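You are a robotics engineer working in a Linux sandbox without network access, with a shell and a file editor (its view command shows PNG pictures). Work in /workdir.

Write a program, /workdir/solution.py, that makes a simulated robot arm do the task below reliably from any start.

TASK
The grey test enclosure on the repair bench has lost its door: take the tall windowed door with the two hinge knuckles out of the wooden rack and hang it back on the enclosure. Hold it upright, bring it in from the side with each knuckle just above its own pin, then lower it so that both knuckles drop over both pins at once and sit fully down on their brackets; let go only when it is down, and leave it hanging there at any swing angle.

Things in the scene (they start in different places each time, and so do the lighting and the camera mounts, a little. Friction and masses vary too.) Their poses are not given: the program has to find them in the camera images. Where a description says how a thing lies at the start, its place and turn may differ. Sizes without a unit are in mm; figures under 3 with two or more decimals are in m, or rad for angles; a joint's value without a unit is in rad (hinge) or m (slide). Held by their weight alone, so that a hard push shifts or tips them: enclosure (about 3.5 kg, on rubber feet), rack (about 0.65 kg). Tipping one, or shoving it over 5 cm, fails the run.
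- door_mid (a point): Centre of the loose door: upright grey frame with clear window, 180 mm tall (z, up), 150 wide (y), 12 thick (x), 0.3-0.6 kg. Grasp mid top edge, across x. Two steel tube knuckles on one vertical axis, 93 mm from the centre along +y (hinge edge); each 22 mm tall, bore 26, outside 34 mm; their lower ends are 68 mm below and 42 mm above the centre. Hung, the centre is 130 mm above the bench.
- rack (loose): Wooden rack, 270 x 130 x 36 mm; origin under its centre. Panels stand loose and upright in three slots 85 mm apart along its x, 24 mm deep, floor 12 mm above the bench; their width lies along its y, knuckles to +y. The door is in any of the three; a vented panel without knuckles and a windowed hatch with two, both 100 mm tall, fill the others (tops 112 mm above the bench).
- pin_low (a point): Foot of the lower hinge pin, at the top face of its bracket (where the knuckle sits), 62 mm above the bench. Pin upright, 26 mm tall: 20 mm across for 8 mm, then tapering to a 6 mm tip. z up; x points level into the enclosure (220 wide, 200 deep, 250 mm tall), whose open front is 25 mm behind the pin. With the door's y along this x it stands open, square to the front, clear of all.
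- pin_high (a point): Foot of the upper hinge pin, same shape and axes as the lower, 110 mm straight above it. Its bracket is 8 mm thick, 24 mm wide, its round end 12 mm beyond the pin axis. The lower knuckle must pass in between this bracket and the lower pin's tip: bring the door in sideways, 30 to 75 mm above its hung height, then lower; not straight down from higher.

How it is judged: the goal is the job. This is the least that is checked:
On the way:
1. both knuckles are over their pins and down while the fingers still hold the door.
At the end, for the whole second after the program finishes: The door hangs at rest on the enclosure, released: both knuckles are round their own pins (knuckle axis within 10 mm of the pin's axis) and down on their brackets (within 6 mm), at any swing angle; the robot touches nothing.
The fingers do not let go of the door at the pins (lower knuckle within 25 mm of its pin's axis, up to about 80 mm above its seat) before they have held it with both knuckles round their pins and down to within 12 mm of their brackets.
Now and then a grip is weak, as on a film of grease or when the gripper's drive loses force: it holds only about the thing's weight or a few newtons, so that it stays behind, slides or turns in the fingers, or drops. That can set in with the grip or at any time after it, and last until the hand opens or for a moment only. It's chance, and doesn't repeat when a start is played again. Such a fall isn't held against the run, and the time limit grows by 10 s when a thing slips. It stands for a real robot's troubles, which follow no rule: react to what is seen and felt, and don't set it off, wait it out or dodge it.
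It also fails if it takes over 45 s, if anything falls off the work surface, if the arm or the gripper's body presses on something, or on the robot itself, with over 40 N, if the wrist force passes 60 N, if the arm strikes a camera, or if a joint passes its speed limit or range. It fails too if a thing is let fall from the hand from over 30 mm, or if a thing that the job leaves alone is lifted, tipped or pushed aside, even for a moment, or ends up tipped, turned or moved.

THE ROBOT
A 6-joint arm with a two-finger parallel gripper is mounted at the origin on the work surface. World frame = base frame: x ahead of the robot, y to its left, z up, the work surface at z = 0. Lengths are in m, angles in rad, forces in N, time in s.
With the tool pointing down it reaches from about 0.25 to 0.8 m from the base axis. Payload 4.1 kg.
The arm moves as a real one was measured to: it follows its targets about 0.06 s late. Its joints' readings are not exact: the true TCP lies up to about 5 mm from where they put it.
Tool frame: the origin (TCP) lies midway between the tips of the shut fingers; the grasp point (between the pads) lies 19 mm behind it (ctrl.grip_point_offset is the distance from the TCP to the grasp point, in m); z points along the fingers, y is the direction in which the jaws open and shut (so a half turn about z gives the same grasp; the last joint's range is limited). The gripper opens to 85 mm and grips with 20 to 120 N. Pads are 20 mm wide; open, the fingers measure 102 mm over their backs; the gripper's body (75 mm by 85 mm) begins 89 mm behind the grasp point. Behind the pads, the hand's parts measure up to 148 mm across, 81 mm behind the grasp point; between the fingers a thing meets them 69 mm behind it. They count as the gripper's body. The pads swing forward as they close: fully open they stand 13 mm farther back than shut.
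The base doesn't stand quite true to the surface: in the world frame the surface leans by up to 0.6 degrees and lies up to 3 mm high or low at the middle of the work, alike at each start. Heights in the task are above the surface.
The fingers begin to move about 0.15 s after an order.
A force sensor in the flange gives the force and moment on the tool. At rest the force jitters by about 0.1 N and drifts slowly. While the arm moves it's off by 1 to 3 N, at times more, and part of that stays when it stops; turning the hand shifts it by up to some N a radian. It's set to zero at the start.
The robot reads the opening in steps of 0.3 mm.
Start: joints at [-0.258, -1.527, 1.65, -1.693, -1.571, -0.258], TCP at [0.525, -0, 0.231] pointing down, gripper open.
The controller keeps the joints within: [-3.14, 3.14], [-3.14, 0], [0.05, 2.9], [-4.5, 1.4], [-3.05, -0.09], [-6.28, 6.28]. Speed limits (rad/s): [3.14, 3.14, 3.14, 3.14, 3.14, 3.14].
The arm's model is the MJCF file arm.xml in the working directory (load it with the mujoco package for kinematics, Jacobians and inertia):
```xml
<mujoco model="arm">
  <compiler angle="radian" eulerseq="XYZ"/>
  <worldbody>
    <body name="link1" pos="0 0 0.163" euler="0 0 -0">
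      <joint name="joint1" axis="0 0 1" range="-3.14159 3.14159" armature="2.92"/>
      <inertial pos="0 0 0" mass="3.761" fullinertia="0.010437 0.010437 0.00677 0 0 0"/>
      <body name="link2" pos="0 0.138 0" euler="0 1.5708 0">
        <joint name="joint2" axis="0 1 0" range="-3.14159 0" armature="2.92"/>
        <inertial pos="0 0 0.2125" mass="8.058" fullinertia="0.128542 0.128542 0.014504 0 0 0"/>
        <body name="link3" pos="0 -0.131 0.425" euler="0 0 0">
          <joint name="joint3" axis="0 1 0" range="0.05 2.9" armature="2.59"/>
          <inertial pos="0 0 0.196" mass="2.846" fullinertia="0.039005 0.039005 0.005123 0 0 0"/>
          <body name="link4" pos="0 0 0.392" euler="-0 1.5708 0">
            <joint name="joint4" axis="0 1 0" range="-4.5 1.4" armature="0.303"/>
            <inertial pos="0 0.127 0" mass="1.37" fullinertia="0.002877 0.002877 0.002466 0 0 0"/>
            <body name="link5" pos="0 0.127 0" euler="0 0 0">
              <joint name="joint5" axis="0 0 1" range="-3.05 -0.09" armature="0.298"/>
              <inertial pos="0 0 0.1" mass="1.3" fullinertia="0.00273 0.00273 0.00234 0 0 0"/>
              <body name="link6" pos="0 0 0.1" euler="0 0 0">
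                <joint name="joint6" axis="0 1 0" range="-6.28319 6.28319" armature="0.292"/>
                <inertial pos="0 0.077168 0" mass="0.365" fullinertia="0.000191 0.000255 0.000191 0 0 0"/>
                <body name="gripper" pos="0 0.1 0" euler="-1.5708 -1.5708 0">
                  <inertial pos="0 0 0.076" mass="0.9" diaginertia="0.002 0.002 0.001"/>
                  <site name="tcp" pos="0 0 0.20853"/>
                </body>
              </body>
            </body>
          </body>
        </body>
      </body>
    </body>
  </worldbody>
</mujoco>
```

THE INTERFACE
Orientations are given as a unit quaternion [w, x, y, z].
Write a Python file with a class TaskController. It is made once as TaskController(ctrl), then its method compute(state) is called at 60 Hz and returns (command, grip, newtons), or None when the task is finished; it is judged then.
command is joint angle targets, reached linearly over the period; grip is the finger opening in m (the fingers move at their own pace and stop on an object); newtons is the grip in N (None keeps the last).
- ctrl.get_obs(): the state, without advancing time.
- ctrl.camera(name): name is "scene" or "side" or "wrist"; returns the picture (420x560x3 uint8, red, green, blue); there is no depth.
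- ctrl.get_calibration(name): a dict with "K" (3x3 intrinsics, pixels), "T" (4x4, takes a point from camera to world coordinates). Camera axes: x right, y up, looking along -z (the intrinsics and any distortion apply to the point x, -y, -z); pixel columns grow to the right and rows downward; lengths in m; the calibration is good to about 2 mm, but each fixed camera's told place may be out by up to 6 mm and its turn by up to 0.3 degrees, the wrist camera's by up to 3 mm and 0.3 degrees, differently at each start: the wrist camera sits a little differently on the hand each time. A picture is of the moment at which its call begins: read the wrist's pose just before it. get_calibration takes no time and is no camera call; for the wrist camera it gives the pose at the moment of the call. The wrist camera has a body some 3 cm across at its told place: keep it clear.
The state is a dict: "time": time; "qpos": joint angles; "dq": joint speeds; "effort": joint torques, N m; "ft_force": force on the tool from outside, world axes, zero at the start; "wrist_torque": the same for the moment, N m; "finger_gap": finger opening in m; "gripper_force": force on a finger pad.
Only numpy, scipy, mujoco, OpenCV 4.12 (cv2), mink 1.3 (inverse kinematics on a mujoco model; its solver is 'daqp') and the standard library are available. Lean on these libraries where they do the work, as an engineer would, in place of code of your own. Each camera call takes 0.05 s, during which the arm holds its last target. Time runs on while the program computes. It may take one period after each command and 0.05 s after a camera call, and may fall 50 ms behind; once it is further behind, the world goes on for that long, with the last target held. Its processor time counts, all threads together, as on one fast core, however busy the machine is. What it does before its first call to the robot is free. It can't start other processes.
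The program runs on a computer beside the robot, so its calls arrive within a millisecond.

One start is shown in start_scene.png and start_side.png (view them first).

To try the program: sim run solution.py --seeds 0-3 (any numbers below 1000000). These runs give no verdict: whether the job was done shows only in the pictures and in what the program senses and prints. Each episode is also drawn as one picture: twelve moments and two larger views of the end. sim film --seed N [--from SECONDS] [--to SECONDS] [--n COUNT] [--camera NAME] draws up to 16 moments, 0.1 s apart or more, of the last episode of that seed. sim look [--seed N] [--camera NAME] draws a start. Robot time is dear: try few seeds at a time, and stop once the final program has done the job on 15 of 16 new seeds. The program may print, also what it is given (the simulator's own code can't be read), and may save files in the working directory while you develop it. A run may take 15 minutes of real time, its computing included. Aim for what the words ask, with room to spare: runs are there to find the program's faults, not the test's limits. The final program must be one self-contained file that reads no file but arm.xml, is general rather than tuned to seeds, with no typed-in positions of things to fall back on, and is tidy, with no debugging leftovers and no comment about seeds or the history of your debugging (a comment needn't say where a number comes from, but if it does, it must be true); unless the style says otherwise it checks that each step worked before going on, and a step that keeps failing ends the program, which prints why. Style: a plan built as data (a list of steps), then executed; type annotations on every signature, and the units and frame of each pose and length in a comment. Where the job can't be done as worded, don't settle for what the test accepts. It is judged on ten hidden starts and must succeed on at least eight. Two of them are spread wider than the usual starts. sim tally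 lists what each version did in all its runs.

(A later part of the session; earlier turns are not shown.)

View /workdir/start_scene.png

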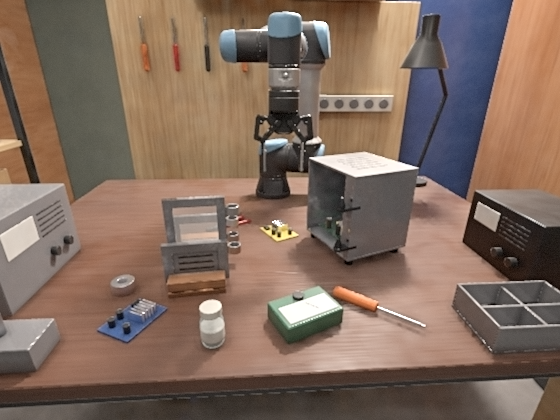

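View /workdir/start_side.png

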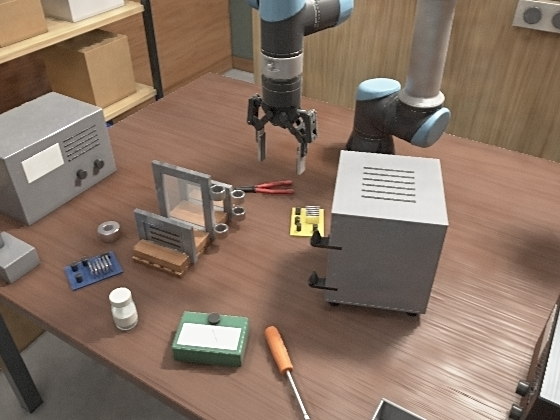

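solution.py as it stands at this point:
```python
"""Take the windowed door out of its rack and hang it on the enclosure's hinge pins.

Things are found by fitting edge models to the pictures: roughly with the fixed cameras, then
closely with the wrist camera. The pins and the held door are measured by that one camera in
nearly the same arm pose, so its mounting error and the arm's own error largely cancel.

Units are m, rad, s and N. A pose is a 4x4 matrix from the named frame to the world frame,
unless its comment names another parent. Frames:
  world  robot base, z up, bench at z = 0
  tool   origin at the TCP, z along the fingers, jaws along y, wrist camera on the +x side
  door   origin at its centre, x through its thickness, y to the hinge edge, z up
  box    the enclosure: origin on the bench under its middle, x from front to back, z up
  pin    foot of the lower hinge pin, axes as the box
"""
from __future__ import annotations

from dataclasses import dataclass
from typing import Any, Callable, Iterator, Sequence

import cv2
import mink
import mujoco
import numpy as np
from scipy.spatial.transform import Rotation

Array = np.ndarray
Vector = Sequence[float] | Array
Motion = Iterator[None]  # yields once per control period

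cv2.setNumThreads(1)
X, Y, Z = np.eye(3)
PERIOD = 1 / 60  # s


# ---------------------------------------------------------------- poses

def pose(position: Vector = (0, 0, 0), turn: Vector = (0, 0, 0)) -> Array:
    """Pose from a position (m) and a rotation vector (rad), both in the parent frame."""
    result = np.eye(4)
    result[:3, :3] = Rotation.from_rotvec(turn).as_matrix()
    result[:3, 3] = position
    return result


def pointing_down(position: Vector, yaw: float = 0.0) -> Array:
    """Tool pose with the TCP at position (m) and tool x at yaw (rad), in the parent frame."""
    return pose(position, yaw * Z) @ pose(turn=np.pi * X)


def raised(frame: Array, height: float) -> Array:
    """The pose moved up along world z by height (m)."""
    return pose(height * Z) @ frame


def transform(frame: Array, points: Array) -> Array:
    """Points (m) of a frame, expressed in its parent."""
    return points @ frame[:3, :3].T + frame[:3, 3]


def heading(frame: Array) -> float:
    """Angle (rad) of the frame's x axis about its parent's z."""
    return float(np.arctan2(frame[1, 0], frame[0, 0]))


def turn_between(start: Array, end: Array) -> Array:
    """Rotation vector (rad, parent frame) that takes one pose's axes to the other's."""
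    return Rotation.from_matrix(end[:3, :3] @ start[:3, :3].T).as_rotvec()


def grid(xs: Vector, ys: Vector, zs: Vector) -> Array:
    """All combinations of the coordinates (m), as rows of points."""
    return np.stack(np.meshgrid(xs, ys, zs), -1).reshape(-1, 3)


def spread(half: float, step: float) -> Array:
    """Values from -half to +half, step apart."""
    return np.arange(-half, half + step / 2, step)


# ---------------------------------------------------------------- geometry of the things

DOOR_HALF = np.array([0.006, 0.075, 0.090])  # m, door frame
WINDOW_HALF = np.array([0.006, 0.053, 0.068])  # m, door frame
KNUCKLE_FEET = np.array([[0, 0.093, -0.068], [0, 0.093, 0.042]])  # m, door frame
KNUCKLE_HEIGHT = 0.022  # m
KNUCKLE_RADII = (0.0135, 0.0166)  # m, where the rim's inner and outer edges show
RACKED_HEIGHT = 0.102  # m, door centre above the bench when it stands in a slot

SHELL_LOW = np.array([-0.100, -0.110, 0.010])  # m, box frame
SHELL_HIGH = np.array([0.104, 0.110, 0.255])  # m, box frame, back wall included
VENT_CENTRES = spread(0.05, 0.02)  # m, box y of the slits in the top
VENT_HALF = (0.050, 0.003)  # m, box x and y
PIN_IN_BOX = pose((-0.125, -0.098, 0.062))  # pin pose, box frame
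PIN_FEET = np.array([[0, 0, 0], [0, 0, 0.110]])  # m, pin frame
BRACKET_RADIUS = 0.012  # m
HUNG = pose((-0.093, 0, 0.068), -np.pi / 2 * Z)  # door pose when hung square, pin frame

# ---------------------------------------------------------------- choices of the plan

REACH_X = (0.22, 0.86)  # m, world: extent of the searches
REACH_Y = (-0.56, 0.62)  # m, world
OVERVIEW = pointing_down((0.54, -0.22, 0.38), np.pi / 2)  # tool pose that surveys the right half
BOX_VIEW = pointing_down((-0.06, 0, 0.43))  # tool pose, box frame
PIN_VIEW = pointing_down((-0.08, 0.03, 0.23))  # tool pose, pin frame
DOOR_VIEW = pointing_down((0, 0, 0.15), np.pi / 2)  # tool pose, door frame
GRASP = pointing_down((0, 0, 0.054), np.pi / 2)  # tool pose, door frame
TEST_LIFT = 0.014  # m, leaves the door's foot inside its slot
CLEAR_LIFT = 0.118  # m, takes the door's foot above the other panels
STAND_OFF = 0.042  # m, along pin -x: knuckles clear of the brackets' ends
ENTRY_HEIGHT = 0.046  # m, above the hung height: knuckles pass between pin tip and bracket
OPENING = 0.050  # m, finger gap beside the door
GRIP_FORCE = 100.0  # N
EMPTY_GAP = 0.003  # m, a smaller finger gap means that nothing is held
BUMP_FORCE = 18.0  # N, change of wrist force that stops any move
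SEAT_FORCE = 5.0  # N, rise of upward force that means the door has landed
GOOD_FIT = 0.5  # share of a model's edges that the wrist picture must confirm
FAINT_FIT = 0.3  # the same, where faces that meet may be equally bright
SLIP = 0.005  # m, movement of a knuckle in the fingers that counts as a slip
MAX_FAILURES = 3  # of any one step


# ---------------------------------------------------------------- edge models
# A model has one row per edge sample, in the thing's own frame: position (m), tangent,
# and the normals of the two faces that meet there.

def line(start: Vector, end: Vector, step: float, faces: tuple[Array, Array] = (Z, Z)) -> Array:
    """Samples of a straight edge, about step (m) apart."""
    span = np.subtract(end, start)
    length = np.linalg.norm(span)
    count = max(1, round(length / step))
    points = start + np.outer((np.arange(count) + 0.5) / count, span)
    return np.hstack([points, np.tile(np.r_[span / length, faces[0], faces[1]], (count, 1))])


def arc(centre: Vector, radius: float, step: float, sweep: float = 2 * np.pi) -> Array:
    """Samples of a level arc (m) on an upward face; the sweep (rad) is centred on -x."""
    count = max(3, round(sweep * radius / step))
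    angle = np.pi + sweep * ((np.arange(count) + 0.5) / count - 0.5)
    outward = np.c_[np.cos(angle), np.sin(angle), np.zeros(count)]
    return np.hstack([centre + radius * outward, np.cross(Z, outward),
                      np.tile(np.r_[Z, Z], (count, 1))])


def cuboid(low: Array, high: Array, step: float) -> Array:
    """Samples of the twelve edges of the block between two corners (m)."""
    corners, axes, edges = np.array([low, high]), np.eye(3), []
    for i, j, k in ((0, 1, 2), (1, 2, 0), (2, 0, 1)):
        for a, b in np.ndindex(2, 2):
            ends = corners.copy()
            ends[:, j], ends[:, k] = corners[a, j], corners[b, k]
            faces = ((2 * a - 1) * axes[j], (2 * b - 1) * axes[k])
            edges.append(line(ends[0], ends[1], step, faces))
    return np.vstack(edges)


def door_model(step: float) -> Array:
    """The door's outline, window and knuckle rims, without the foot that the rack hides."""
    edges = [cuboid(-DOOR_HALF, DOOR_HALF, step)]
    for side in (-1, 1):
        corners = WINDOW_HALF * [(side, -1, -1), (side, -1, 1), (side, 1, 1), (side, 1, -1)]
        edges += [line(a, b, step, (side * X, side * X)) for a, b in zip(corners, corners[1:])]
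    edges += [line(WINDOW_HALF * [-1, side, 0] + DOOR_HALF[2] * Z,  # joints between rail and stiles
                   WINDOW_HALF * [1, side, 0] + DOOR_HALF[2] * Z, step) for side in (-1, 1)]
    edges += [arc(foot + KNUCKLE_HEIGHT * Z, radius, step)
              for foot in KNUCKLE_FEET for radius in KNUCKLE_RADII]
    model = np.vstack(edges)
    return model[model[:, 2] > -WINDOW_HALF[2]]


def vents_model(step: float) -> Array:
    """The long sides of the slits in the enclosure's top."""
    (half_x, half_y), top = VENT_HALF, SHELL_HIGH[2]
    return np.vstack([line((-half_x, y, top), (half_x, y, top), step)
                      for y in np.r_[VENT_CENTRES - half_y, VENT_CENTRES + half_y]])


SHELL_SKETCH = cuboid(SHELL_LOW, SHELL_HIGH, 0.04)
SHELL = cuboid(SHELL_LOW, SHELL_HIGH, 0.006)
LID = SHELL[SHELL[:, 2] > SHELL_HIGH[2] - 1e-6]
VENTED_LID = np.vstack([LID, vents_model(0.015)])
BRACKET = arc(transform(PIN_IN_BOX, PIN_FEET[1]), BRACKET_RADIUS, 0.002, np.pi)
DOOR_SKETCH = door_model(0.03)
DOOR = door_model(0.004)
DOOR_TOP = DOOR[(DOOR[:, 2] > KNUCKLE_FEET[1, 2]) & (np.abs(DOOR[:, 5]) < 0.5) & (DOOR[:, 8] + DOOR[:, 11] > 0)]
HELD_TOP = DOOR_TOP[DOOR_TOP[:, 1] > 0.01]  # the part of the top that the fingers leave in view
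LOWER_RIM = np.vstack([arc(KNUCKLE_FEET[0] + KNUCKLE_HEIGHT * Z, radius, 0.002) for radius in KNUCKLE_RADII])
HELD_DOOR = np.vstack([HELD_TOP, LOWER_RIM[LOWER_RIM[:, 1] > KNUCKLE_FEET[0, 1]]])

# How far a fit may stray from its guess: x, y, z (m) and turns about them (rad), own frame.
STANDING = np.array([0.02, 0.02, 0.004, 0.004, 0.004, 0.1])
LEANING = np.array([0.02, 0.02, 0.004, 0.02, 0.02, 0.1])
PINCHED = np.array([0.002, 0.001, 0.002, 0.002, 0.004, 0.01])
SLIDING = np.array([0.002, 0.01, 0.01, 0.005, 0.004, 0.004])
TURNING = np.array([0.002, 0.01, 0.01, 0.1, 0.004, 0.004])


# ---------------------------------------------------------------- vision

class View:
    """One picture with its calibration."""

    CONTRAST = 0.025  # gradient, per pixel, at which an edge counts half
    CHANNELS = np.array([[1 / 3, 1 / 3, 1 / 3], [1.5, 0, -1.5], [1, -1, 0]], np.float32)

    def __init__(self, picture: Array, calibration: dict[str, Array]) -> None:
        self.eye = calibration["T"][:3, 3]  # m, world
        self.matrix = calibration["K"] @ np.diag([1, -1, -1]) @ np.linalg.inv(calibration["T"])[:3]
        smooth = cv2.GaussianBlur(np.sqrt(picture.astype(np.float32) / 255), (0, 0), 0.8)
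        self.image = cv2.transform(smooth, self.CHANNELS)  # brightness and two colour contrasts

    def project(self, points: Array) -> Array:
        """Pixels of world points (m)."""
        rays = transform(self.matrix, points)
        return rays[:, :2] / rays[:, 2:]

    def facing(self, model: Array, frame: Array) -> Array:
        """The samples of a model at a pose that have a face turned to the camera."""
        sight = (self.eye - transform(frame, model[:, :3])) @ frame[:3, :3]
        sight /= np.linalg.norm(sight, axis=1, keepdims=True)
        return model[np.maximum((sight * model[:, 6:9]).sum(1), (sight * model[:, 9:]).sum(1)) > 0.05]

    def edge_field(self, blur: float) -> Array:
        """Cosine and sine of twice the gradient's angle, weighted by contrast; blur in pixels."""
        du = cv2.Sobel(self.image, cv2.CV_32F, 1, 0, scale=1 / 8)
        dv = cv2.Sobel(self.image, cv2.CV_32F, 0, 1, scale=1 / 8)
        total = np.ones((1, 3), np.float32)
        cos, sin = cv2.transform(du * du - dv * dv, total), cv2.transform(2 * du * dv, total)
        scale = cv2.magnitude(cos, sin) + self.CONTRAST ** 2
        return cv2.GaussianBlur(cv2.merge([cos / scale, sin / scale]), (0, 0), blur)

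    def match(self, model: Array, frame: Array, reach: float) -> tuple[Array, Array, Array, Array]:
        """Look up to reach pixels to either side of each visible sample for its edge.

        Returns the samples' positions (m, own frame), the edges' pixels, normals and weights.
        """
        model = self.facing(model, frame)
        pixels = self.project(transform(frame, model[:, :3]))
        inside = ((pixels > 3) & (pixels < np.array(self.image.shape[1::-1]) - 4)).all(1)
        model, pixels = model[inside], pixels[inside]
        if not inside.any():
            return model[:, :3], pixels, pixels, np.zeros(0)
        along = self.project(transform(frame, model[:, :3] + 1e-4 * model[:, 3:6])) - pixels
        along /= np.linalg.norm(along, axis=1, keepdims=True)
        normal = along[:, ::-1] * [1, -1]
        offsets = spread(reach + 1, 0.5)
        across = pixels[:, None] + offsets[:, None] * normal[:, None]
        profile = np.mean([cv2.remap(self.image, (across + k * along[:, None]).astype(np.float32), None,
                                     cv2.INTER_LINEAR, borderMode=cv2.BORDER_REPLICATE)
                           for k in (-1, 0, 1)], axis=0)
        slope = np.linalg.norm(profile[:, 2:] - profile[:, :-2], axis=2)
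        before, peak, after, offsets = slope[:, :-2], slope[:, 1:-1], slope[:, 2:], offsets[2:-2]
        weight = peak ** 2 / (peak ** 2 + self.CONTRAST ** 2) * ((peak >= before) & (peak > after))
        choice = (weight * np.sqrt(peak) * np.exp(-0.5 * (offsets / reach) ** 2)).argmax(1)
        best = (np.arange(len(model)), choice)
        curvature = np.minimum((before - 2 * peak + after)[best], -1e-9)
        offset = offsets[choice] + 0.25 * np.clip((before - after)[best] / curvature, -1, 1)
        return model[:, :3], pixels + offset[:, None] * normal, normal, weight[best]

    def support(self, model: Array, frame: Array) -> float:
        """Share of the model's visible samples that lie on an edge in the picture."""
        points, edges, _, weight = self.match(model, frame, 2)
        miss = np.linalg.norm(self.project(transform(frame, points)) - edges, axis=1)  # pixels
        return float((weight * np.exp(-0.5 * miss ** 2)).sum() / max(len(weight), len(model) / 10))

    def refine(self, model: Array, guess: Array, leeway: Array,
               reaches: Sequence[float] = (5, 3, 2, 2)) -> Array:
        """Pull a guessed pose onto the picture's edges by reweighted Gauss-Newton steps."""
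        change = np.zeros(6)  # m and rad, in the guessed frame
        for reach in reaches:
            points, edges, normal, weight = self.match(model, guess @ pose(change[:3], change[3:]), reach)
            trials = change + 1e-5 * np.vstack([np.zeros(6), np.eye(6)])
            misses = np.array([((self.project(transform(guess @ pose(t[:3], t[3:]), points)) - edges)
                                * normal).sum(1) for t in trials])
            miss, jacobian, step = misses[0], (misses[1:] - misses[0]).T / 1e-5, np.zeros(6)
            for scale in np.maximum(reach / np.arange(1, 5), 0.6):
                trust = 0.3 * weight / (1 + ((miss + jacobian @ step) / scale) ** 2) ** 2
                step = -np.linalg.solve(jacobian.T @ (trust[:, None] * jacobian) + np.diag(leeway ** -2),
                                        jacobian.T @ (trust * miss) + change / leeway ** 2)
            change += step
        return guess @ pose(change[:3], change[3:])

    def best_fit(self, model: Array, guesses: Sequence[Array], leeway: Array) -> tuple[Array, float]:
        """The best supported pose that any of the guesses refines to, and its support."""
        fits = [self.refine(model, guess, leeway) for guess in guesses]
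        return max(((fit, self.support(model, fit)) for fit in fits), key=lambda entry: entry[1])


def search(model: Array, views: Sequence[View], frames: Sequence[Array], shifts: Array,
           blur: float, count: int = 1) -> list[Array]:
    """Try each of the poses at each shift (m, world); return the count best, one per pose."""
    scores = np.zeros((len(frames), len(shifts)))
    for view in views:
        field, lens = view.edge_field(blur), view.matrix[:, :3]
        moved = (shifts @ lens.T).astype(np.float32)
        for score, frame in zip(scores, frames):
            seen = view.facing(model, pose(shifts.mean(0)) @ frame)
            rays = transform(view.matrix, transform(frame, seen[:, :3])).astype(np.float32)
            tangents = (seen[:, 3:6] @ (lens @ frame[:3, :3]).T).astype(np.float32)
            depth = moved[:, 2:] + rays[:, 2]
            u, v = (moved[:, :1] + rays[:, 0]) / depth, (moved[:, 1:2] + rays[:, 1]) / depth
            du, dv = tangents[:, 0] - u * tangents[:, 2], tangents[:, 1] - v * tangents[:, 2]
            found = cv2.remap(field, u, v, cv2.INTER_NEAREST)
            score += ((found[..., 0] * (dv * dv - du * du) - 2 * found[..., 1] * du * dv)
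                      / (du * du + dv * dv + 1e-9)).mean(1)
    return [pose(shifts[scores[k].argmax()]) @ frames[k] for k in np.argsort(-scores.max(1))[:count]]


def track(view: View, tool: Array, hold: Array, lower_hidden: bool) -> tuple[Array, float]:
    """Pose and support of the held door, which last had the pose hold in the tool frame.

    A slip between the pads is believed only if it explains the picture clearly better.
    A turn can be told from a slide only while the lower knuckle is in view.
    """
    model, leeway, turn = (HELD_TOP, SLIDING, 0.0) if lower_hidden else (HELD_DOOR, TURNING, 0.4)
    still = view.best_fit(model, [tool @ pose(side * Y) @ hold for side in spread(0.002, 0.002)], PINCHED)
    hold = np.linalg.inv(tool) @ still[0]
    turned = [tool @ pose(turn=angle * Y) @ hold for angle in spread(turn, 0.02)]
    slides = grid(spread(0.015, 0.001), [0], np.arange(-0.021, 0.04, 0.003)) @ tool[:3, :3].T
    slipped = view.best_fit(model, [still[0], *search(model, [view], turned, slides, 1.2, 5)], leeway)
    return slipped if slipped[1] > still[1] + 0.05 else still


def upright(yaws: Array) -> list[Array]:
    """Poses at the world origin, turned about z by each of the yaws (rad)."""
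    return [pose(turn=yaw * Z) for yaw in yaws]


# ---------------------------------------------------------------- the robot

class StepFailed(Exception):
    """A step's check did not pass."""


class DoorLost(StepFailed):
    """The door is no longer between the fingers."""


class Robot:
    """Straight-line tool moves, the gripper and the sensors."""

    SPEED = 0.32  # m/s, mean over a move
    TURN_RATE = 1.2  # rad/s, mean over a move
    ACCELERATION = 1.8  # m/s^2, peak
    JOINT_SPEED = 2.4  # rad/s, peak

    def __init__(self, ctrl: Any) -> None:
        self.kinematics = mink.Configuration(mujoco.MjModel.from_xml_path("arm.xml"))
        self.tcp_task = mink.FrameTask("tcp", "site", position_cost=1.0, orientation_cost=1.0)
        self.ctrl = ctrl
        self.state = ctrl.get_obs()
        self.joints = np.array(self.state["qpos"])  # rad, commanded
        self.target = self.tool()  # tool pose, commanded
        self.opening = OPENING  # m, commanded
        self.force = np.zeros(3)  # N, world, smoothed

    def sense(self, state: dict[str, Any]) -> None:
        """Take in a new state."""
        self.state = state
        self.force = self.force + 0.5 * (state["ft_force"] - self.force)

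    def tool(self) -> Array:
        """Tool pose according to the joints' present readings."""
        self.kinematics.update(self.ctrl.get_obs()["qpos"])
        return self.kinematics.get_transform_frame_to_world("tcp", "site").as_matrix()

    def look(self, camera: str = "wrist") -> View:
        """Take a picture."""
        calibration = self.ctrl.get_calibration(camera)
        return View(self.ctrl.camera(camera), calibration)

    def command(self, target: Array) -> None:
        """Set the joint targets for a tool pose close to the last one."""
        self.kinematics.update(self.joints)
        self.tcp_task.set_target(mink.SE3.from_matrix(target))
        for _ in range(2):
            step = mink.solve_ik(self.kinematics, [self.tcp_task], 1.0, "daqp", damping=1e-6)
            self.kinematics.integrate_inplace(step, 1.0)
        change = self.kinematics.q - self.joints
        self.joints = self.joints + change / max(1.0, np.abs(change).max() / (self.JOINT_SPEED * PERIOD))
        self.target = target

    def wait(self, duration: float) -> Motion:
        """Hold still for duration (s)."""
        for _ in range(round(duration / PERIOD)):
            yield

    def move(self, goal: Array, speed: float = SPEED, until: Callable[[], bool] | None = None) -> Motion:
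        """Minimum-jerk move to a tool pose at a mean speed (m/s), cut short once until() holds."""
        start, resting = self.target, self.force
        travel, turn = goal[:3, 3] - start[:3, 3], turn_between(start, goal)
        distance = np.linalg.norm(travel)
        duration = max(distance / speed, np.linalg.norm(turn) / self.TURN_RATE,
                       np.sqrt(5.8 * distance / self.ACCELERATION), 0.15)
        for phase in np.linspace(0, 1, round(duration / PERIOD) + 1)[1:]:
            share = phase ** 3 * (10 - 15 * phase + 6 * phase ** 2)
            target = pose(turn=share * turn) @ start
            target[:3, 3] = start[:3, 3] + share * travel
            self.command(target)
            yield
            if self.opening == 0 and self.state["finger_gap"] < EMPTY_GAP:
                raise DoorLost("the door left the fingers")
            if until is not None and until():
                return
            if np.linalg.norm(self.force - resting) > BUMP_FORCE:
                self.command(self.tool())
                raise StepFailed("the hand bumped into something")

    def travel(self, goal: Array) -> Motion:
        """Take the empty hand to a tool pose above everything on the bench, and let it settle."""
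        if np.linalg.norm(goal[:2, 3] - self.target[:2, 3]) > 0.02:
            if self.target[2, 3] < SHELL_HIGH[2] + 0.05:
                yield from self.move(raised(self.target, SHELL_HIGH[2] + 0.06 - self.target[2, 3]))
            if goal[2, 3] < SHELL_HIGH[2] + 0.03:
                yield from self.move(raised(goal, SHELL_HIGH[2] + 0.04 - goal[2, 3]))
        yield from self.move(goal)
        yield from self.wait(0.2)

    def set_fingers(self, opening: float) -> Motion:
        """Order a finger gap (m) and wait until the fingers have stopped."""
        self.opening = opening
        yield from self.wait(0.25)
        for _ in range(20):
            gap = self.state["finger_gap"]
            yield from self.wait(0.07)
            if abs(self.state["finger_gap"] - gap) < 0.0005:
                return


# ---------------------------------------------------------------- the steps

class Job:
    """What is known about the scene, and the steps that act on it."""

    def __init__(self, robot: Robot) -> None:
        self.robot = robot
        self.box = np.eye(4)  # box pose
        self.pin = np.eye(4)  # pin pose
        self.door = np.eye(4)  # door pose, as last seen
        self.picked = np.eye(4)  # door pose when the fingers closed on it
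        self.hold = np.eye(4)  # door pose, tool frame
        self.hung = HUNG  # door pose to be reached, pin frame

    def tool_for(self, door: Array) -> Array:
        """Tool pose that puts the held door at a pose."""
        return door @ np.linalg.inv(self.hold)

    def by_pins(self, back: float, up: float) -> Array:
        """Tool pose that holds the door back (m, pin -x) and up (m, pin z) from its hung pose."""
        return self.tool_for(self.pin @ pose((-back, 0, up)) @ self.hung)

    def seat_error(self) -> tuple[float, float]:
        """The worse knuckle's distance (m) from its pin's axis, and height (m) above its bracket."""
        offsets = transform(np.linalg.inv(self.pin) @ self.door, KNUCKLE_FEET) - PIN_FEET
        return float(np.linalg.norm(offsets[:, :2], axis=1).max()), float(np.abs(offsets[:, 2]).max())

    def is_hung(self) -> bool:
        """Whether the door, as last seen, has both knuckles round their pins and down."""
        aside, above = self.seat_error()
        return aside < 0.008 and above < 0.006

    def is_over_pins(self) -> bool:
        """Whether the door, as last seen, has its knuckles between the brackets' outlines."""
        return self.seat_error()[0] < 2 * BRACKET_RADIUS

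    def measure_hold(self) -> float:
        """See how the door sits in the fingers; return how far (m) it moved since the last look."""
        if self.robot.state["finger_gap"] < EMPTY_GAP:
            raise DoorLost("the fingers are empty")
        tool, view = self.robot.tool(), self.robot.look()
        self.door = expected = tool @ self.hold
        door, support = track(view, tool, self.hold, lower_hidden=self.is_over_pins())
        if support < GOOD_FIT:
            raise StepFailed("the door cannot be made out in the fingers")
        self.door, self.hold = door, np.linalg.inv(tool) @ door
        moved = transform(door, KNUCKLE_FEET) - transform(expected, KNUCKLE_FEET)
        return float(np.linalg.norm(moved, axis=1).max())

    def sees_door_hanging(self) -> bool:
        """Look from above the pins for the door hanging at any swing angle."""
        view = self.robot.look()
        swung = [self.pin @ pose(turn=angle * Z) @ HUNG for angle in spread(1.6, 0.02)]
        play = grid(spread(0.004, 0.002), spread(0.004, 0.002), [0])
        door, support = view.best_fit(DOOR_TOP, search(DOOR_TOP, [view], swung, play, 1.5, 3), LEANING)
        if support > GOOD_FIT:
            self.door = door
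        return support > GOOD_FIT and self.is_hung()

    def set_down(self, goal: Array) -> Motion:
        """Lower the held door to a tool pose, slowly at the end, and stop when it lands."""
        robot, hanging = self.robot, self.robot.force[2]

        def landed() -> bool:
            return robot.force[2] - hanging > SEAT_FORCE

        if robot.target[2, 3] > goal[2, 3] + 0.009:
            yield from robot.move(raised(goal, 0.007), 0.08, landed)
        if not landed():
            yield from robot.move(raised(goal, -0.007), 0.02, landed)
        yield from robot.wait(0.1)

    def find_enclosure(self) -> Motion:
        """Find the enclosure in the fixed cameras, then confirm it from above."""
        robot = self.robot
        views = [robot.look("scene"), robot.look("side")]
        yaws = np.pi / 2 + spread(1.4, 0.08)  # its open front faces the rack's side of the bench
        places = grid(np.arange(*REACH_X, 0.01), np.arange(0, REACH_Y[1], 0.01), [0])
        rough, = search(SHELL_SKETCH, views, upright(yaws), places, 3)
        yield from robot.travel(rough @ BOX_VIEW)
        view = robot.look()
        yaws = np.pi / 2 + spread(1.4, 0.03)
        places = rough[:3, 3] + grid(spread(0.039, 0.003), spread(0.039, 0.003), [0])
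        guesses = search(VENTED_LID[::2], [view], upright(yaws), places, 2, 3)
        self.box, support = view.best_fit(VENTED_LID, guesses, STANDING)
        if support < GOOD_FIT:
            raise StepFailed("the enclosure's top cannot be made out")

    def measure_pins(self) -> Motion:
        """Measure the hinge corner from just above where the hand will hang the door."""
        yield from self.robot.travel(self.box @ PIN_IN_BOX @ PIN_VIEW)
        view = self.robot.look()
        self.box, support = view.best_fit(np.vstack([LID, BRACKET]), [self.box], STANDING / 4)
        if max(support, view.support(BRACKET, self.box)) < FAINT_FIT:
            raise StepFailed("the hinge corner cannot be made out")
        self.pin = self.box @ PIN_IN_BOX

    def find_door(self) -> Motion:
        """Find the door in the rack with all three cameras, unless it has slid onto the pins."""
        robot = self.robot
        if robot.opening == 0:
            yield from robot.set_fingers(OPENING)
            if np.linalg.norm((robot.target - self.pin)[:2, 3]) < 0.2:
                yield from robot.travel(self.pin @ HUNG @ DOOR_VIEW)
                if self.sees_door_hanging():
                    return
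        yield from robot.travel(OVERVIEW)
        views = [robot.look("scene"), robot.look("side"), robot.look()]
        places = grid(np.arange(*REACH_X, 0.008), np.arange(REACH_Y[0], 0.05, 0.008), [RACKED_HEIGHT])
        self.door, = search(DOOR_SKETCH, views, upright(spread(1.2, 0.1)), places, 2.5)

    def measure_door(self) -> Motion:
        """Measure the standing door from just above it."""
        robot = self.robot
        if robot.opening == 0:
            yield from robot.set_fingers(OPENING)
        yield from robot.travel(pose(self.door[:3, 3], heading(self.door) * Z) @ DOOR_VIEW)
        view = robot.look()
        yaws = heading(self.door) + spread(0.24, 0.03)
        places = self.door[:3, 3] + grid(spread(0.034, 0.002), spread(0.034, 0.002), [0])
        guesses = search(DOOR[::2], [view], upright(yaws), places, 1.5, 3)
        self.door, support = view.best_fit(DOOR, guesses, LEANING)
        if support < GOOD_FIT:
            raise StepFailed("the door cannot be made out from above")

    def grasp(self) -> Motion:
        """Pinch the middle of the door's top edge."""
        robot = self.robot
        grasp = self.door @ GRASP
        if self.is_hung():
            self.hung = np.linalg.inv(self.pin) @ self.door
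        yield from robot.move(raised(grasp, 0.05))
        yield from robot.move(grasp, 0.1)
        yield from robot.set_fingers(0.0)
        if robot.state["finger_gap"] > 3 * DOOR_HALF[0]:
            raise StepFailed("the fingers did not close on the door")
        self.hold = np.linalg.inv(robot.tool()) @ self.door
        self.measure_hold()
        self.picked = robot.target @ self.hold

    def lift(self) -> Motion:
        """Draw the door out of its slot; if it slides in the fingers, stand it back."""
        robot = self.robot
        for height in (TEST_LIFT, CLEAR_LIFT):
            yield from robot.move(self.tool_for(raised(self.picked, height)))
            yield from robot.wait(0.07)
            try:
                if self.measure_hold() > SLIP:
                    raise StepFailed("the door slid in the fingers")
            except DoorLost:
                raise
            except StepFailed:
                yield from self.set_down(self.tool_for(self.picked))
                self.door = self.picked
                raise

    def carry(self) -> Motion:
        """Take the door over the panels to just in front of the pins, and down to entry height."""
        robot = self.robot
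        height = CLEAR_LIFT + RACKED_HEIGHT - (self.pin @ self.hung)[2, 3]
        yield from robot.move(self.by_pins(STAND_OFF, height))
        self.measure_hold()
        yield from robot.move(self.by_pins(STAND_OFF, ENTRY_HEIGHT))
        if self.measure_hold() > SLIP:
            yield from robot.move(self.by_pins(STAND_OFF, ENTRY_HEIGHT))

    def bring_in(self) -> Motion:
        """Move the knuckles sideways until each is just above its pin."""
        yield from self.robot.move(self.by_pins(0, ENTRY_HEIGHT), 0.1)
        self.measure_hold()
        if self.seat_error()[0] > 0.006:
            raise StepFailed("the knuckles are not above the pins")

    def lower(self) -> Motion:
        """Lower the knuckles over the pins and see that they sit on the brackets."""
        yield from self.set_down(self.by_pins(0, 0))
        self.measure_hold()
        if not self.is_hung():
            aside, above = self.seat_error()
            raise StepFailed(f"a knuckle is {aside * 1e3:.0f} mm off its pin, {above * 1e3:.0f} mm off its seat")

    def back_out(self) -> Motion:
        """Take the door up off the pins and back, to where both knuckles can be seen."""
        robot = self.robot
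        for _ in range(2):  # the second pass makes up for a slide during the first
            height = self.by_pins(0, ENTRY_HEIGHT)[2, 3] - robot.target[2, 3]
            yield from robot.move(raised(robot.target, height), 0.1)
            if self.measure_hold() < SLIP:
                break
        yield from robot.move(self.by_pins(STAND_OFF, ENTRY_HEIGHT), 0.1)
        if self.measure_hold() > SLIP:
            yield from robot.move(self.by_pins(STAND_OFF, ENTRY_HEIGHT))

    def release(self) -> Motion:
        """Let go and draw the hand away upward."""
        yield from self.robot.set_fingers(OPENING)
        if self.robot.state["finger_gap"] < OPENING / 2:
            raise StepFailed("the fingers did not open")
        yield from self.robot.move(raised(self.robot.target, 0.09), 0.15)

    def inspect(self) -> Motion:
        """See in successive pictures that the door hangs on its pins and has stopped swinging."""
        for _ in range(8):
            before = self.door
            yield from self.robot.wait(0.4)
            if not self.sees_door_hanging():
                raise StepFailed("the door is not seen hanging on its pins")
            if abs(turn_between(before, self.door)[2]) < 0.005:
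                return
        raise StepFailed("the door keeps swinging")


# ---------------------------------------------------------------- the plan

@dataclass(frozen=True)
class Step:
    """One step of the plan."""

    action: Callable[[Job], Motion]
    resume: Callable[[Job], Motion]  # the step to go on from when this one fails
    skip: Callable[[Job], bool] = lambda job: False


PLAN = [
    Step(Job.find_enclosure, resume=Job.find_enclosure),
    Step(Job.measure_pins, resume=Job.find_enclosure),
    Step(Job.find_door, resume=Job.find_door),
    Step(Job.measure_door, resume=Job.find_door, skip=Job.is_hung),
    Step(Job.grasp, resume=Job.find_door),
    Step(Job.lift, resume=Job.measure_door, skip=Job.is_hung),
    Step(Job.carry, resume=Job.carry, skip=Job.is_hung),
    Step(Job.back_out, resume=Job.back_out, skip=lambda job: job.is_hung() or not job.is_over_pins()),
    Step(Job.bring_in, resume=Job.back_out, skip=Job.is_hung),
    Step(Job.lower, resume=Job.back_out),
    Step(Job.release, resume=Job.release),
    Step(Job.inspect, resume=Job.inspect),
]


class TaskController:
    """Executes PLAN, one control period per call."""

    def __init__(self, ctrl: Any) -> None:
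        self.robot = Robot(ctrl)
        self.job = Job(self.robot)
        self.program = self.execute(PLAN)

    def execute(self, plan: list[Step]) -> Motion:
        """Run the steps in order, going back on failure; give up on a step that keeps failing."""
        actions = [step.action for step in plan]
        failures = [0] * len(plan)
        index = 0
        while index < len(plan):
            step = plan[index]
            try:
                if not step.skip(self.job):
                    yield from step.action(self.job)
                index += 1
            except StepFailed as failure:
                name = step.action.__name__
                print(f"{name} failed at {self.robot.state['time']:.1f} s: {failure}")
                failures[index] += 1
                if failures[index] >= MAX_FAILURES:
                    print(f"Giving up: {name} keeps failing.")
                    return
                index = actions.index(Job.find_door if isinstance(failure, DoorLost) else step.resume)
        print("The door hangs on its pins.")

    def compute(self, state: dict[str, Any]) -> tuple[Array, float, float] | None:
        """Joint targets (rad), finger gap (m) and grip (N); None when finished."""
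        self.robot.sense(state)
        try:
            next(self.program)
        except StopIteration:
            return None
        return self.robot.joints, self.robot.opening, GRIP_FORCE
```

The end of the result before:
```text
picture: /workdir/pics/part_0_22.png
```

```bash
cd /workdir; python - <<'E'
s=open('solution.py').read()
def rep(a,b):
    global s
    assert s.count(a)==1,a
    s=s.replace(a,b)
rep("from scipy.spatial.transform","from scipy.spatial.distance import cdist\nfrom scipy.spatial.transform")
rep("stands in a slot\n","""stands in a slot
PANEL_TOP = 0.112 - RACKED_HEIGHT  # m, door z of the other panels' tops
OTHER_SLOTS = 0.085 * np.array([(-2, -1), (-1, 1), (1, 2)])  # m, door x, for each slot it may be in
FOOTPRINT = grid([0], np.arange(-0.075, 0.11, 0.005), [0])  # m, own frame: mid-line of a door or panel
""")
rep("OPENING = 0.050","SWINGS = np.arange(-0.8, 1.21, 0.05)  # rad from square, about pin z; negative is towards shut\nPANEL_GAP = 0.040  # m, wanted between the mid-lines of the door and any panel\nOPENING = 0.050")
rep("LOWER_RIM = np","PANEL = cuboid(-DOOR_HALF * [1, 1, 0] + (PANEL_TOP - 0.06) * Z, DOOR_HALF * [1, 1, 0] + PANEL_TOP * Z, 0.005)\nPANEL = PANEL[PANEL[:, 2] > PANEL_TOP - 1e-6]\nLOWER_RIM = np")
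rep('''    def move(self, goal: Array, speed: float = SPEED, until: Callable[[], bool] | None = None) -> Motion:
        """Minimum-jerk move to a tool pose at a mean speed (m/s), cut short once until() holds."""
        start, resting = self.target, self.force
        travel, turn = goal[:3, 3] - start[:3, 3], turn_between(start, goal)
''','''    def move(self, goal: Array, speed: float = SPEED, until: Callable[[], bool] | None = None,
             pivot: Vector = (0, 0, 0)) -> Motion:
        """Minimum-jerk move to a tool pose at a mean speed (m/s), cut short once until() holds.

        The pivot (m, tool frame) is the point that follows a straight line.
        """
        start, end, resting = self.target @ pose(pivot), goal @ pose(pivot), self.force
        travel, turn = end[:3, 3] - start[:3, 3], turn_between(start, end)
''')
rep("self.command(target)\n","self.command(target @ pose(np.negative(pivot)))\n")
rep('''        self.hung = HUNG  #''','''        self.panels = np.zeros((0, 3))  # m, world: points along the panels left in the rack
        self.hung = HUNG  #''')
rep('''            raise StepFailed("the door cannot be made out from above")
''','''            raise StepFailed("the door cannot be made out from above")
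        level = pose(self.door[:3, 3], heading(self.door) * Z)
        pairs = [[view.best_fit(PANEL, [level @ pose(x * X)], STANDING / 4) for x in slots] for slots in OTHER_SLOTS]
        pair = max(pairs, key=lambda fits: sum(support for _, support in fits))
        self.panels = np.vstack([transform(panel, FOOTPRINT) for panel, _ in pair])

    def choose_swing(self) -> Motion:
        """Pick the swing angle nearest to square at which the door comes in clear of the panels."""
        def gap(swing: float) -> float:
            path = [transform(self.pin @ pose(-back * X, swing * Z) @ HUNG, FOOTPRINT)
                    for back in np.linspace(0, STAND_OFF, 5)]
            return float(cdist(np.vstack(path)[:, :2], self.panels[:, :2]).min())

        swing = max(SWINGS, key=lambda angle: (min(gap(angle), PANEL_GAP), -abs(angle)))
        if gap(swing) < 3 * DOOR_HALF[0]:
            raise StepFailed("the panels in the rack leave no room to hang the door")
        self.hung = pose(turn=swing * Z) @ HUNG
        yield
''')
rep("    Step(Job.grasp,","    Step(Job.choose_swing, resume=Job.measure_door, skip=Job.is_hung),\n    Step(Job.grasp,")
rep('''by_pins(STAND_OFF, height))
        self.measure_hold()
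        yield from robot.move(self.by_pins(STAND_OFF, ENTRY_HEIGHT))''','''by_pins(STAND_OFF, height), pivot=transform(self.hold, KNUCKLE_FEET[1]))
        self.measure_hold()
        yield from robot.move(self.by_pins(STAND_OFF, ENTRY_HEIGHT), 0.08)''')
rep('''        yield from self.robot.move(raised(self.robot.target, 0.09), 0.15)''','''        yield from self.robot.move(raised(self.robot.target, 0.09), 0.15)''')
rep("robot.travel(self.pin @ HUNG @ DOOR_VIEW)","robot.travel(self.pin @ self.hung @ DOOR_VIEW)")
open('solution.py','w').write(s)
d=open('devtail.py').read()
d=d.replace("'pick',","'swing',round(np.degrees(heading(self.job.hung))+90),'pick',")
open('devtail.py','w').write(d)
E
cat > t7.py <<'E'
from solution import *
import pickle,glob
np.set_printoptions(precision=2,suppress=True,linewidth=200)
for f in sorted(glob.glob('d/r_*.pkl')):
    L=pickle.load(open(f,'rb'));S=[s for s in L['shots'] if s['fits']];s=S[2];view=View(s['im'],s);D=s['fits'][0][1];level=pose(D[:3,3],heading(D)*Z)
    V=[View(a['im'],a) for a in L['shots'][4:7]]
    c,=search(DOOR_SKETCH,V,upright(spread(1.2,.1)),grid(np.arange(*REACH_X,.008),np.arange(REACH_Y[0],.05,.008),[.102]),2.5)
    r,=search(SHELL_SKETCH,[View(a['im'],a) for a in L['shots'][:2]],upright(np.pi/2+spread(1.4,.08)),grid(np.arange(*REACH_X,.01),np.arange(0,REACH_Y[1],.01),[0]),3);B=S[0]['fits'][0][1]
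    F=[view.best_fit(PANEL,[level@pose(x*.085*X)],STANDING/4) for x in (-2,-1,1,2)]
    print(f,np.array([a[1] for a in F]),[((np.linalg.inv(level)@a[0])[:3,3]*1e3).round().tolist() for a in F if a[1]>.55],'door',((c-D)[:2,3]*1e3).round(),round(np.degrees(heading(c)-heading(D))),'box',((r-B)[:2,3]*1e3).round(),round(np.degrees(heading(r)-heading(B))))
E
python t7.py
```

```text
d/r_37508.pkl [0.12 0.83 0.88 0.07] [[-86.0, -0.0, 0.0], [86.0, -1.0, 0.0]] door [-3. -1.] 1 box [-6.  3.] -1
d/r_38054.pkl [0.07 0.28 0.86 0.83] [[85.0, 0.0, 0.0], [171.0, 0.0, 0.0]] door [-2.  3.] -2 box [-6.  1.] 1
d/r_43354.pkl [0.09 0.05 0.86 0.85] [[86.0, 0.0, 0.0], [172.0, -0.0, 0.0]] door [-3.  2.] -2 box [-6.  0.] 1
d/r_44472.pkl [0.82 0.78 0.1  0.12] [[-171.0, -0.0, 0.0], [-86.0, -0.0, 0.0]] door [-5.  2.] -3 box [-8. -1.] 0
d/r_44998.pkl [0.89 0.85 0.12 0.13] [[-172.0, -0.0, 0.0], [-86.0, 2.0, 0.0]] door [-7. -1.] -5 box [-4. -0.] 0
d/r_46054.pkl [0.02 0.06 0.86 0.84] [[86.0, -0.0, 0.0], [172.0, 0.0, 0.0]] door [-4.  2.] -4 box [-3.  2.] 0
d/r_46472.pkl [0.04 0.71 0.89 0.14] [[-85.0, 0.0, -0.0], [85.0, 0.0, 0.0]] door [-5. -1.] -2 box [-5.  6.] -1
d/r_49651.pkl [0.93 0.9  0.1  0.03] [[-170.0, 0.0, 0.0], [-85.0, -0.0, 0.0]] door [-0.  1.] 1 box [ 1. -3.] 1
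d/r_49716.pkl [0.11 0.14 0.81 0.85] [[87.0, -0.0, 0.0], [173.0, -1.0, 0.0]] door [-4.  0.] -4 box [-9. -7.] 1
d/r_49849.pkl [0.08 0.86 0.88 0.29] [[-86.0, 0.0, 0.0], [85.0, 0.0, 0.0]] door [-7.  1.] -4 box [-2. -3.] 1
d/r_50833.pkl [0.08 0.06 0.84 0.81] [[86.0, 0.0, 0.0], [172.0, -0.0, 0.0]] door [-2. -2.] -2 box [-1. -4.] 0
d/r_55518.pkl [0.19 0.87 0.89 0.08] [[-86.0, -0.0, 0.0], [86.0, 0.0, 0.0]] door [4. 2.] -2 box [ 7. -4.] -3
d/r_59425.pkl [0.94 0.89 0.1  0.24] [[-170.0, -0.0, -0.0], [-85.0, -0.0, 0.0]] door [-2.  4.] -3 box [-4. -5.] 1
d/r_61854.pkl [0.13 0.85 0.89 0.04] [[-85.0, 0.0, 0.0], [85.0, 0.0, 0.0]] door [-2. -2.] -2 box [-9. -1.] 2
d/r_62077.pkl [0.03 0.86 0.86 0.12] [[-85.0, 0.0, 0.0], [85.0, 0.0, 0.0]] door [-3.  3.] -1 box [1. 2.] -1
d/r_62628.pkl [0.07 0.93 0.88 0.27] [[-85.0, 0.0, 0.0], [85.0, 0.0, 0.0]] door [1. 1.] -2 box [8. 3.] 1
d/r_67495.pkl [0.07 0.08 0.85 0.83] [[86.0, 0.0, 0.0], [173.0, 0.0, 0.0]] door [-2.  6.] -4 box [-11.  -4.] 2
d/r_76565.pkl [0.94 0.92 0.15 0.18] [[-171.0, -1.0, 0.0], [-86.0, 0.0, 0.0]] door [1. 4.] 0 box [-0. -4.] -1
```

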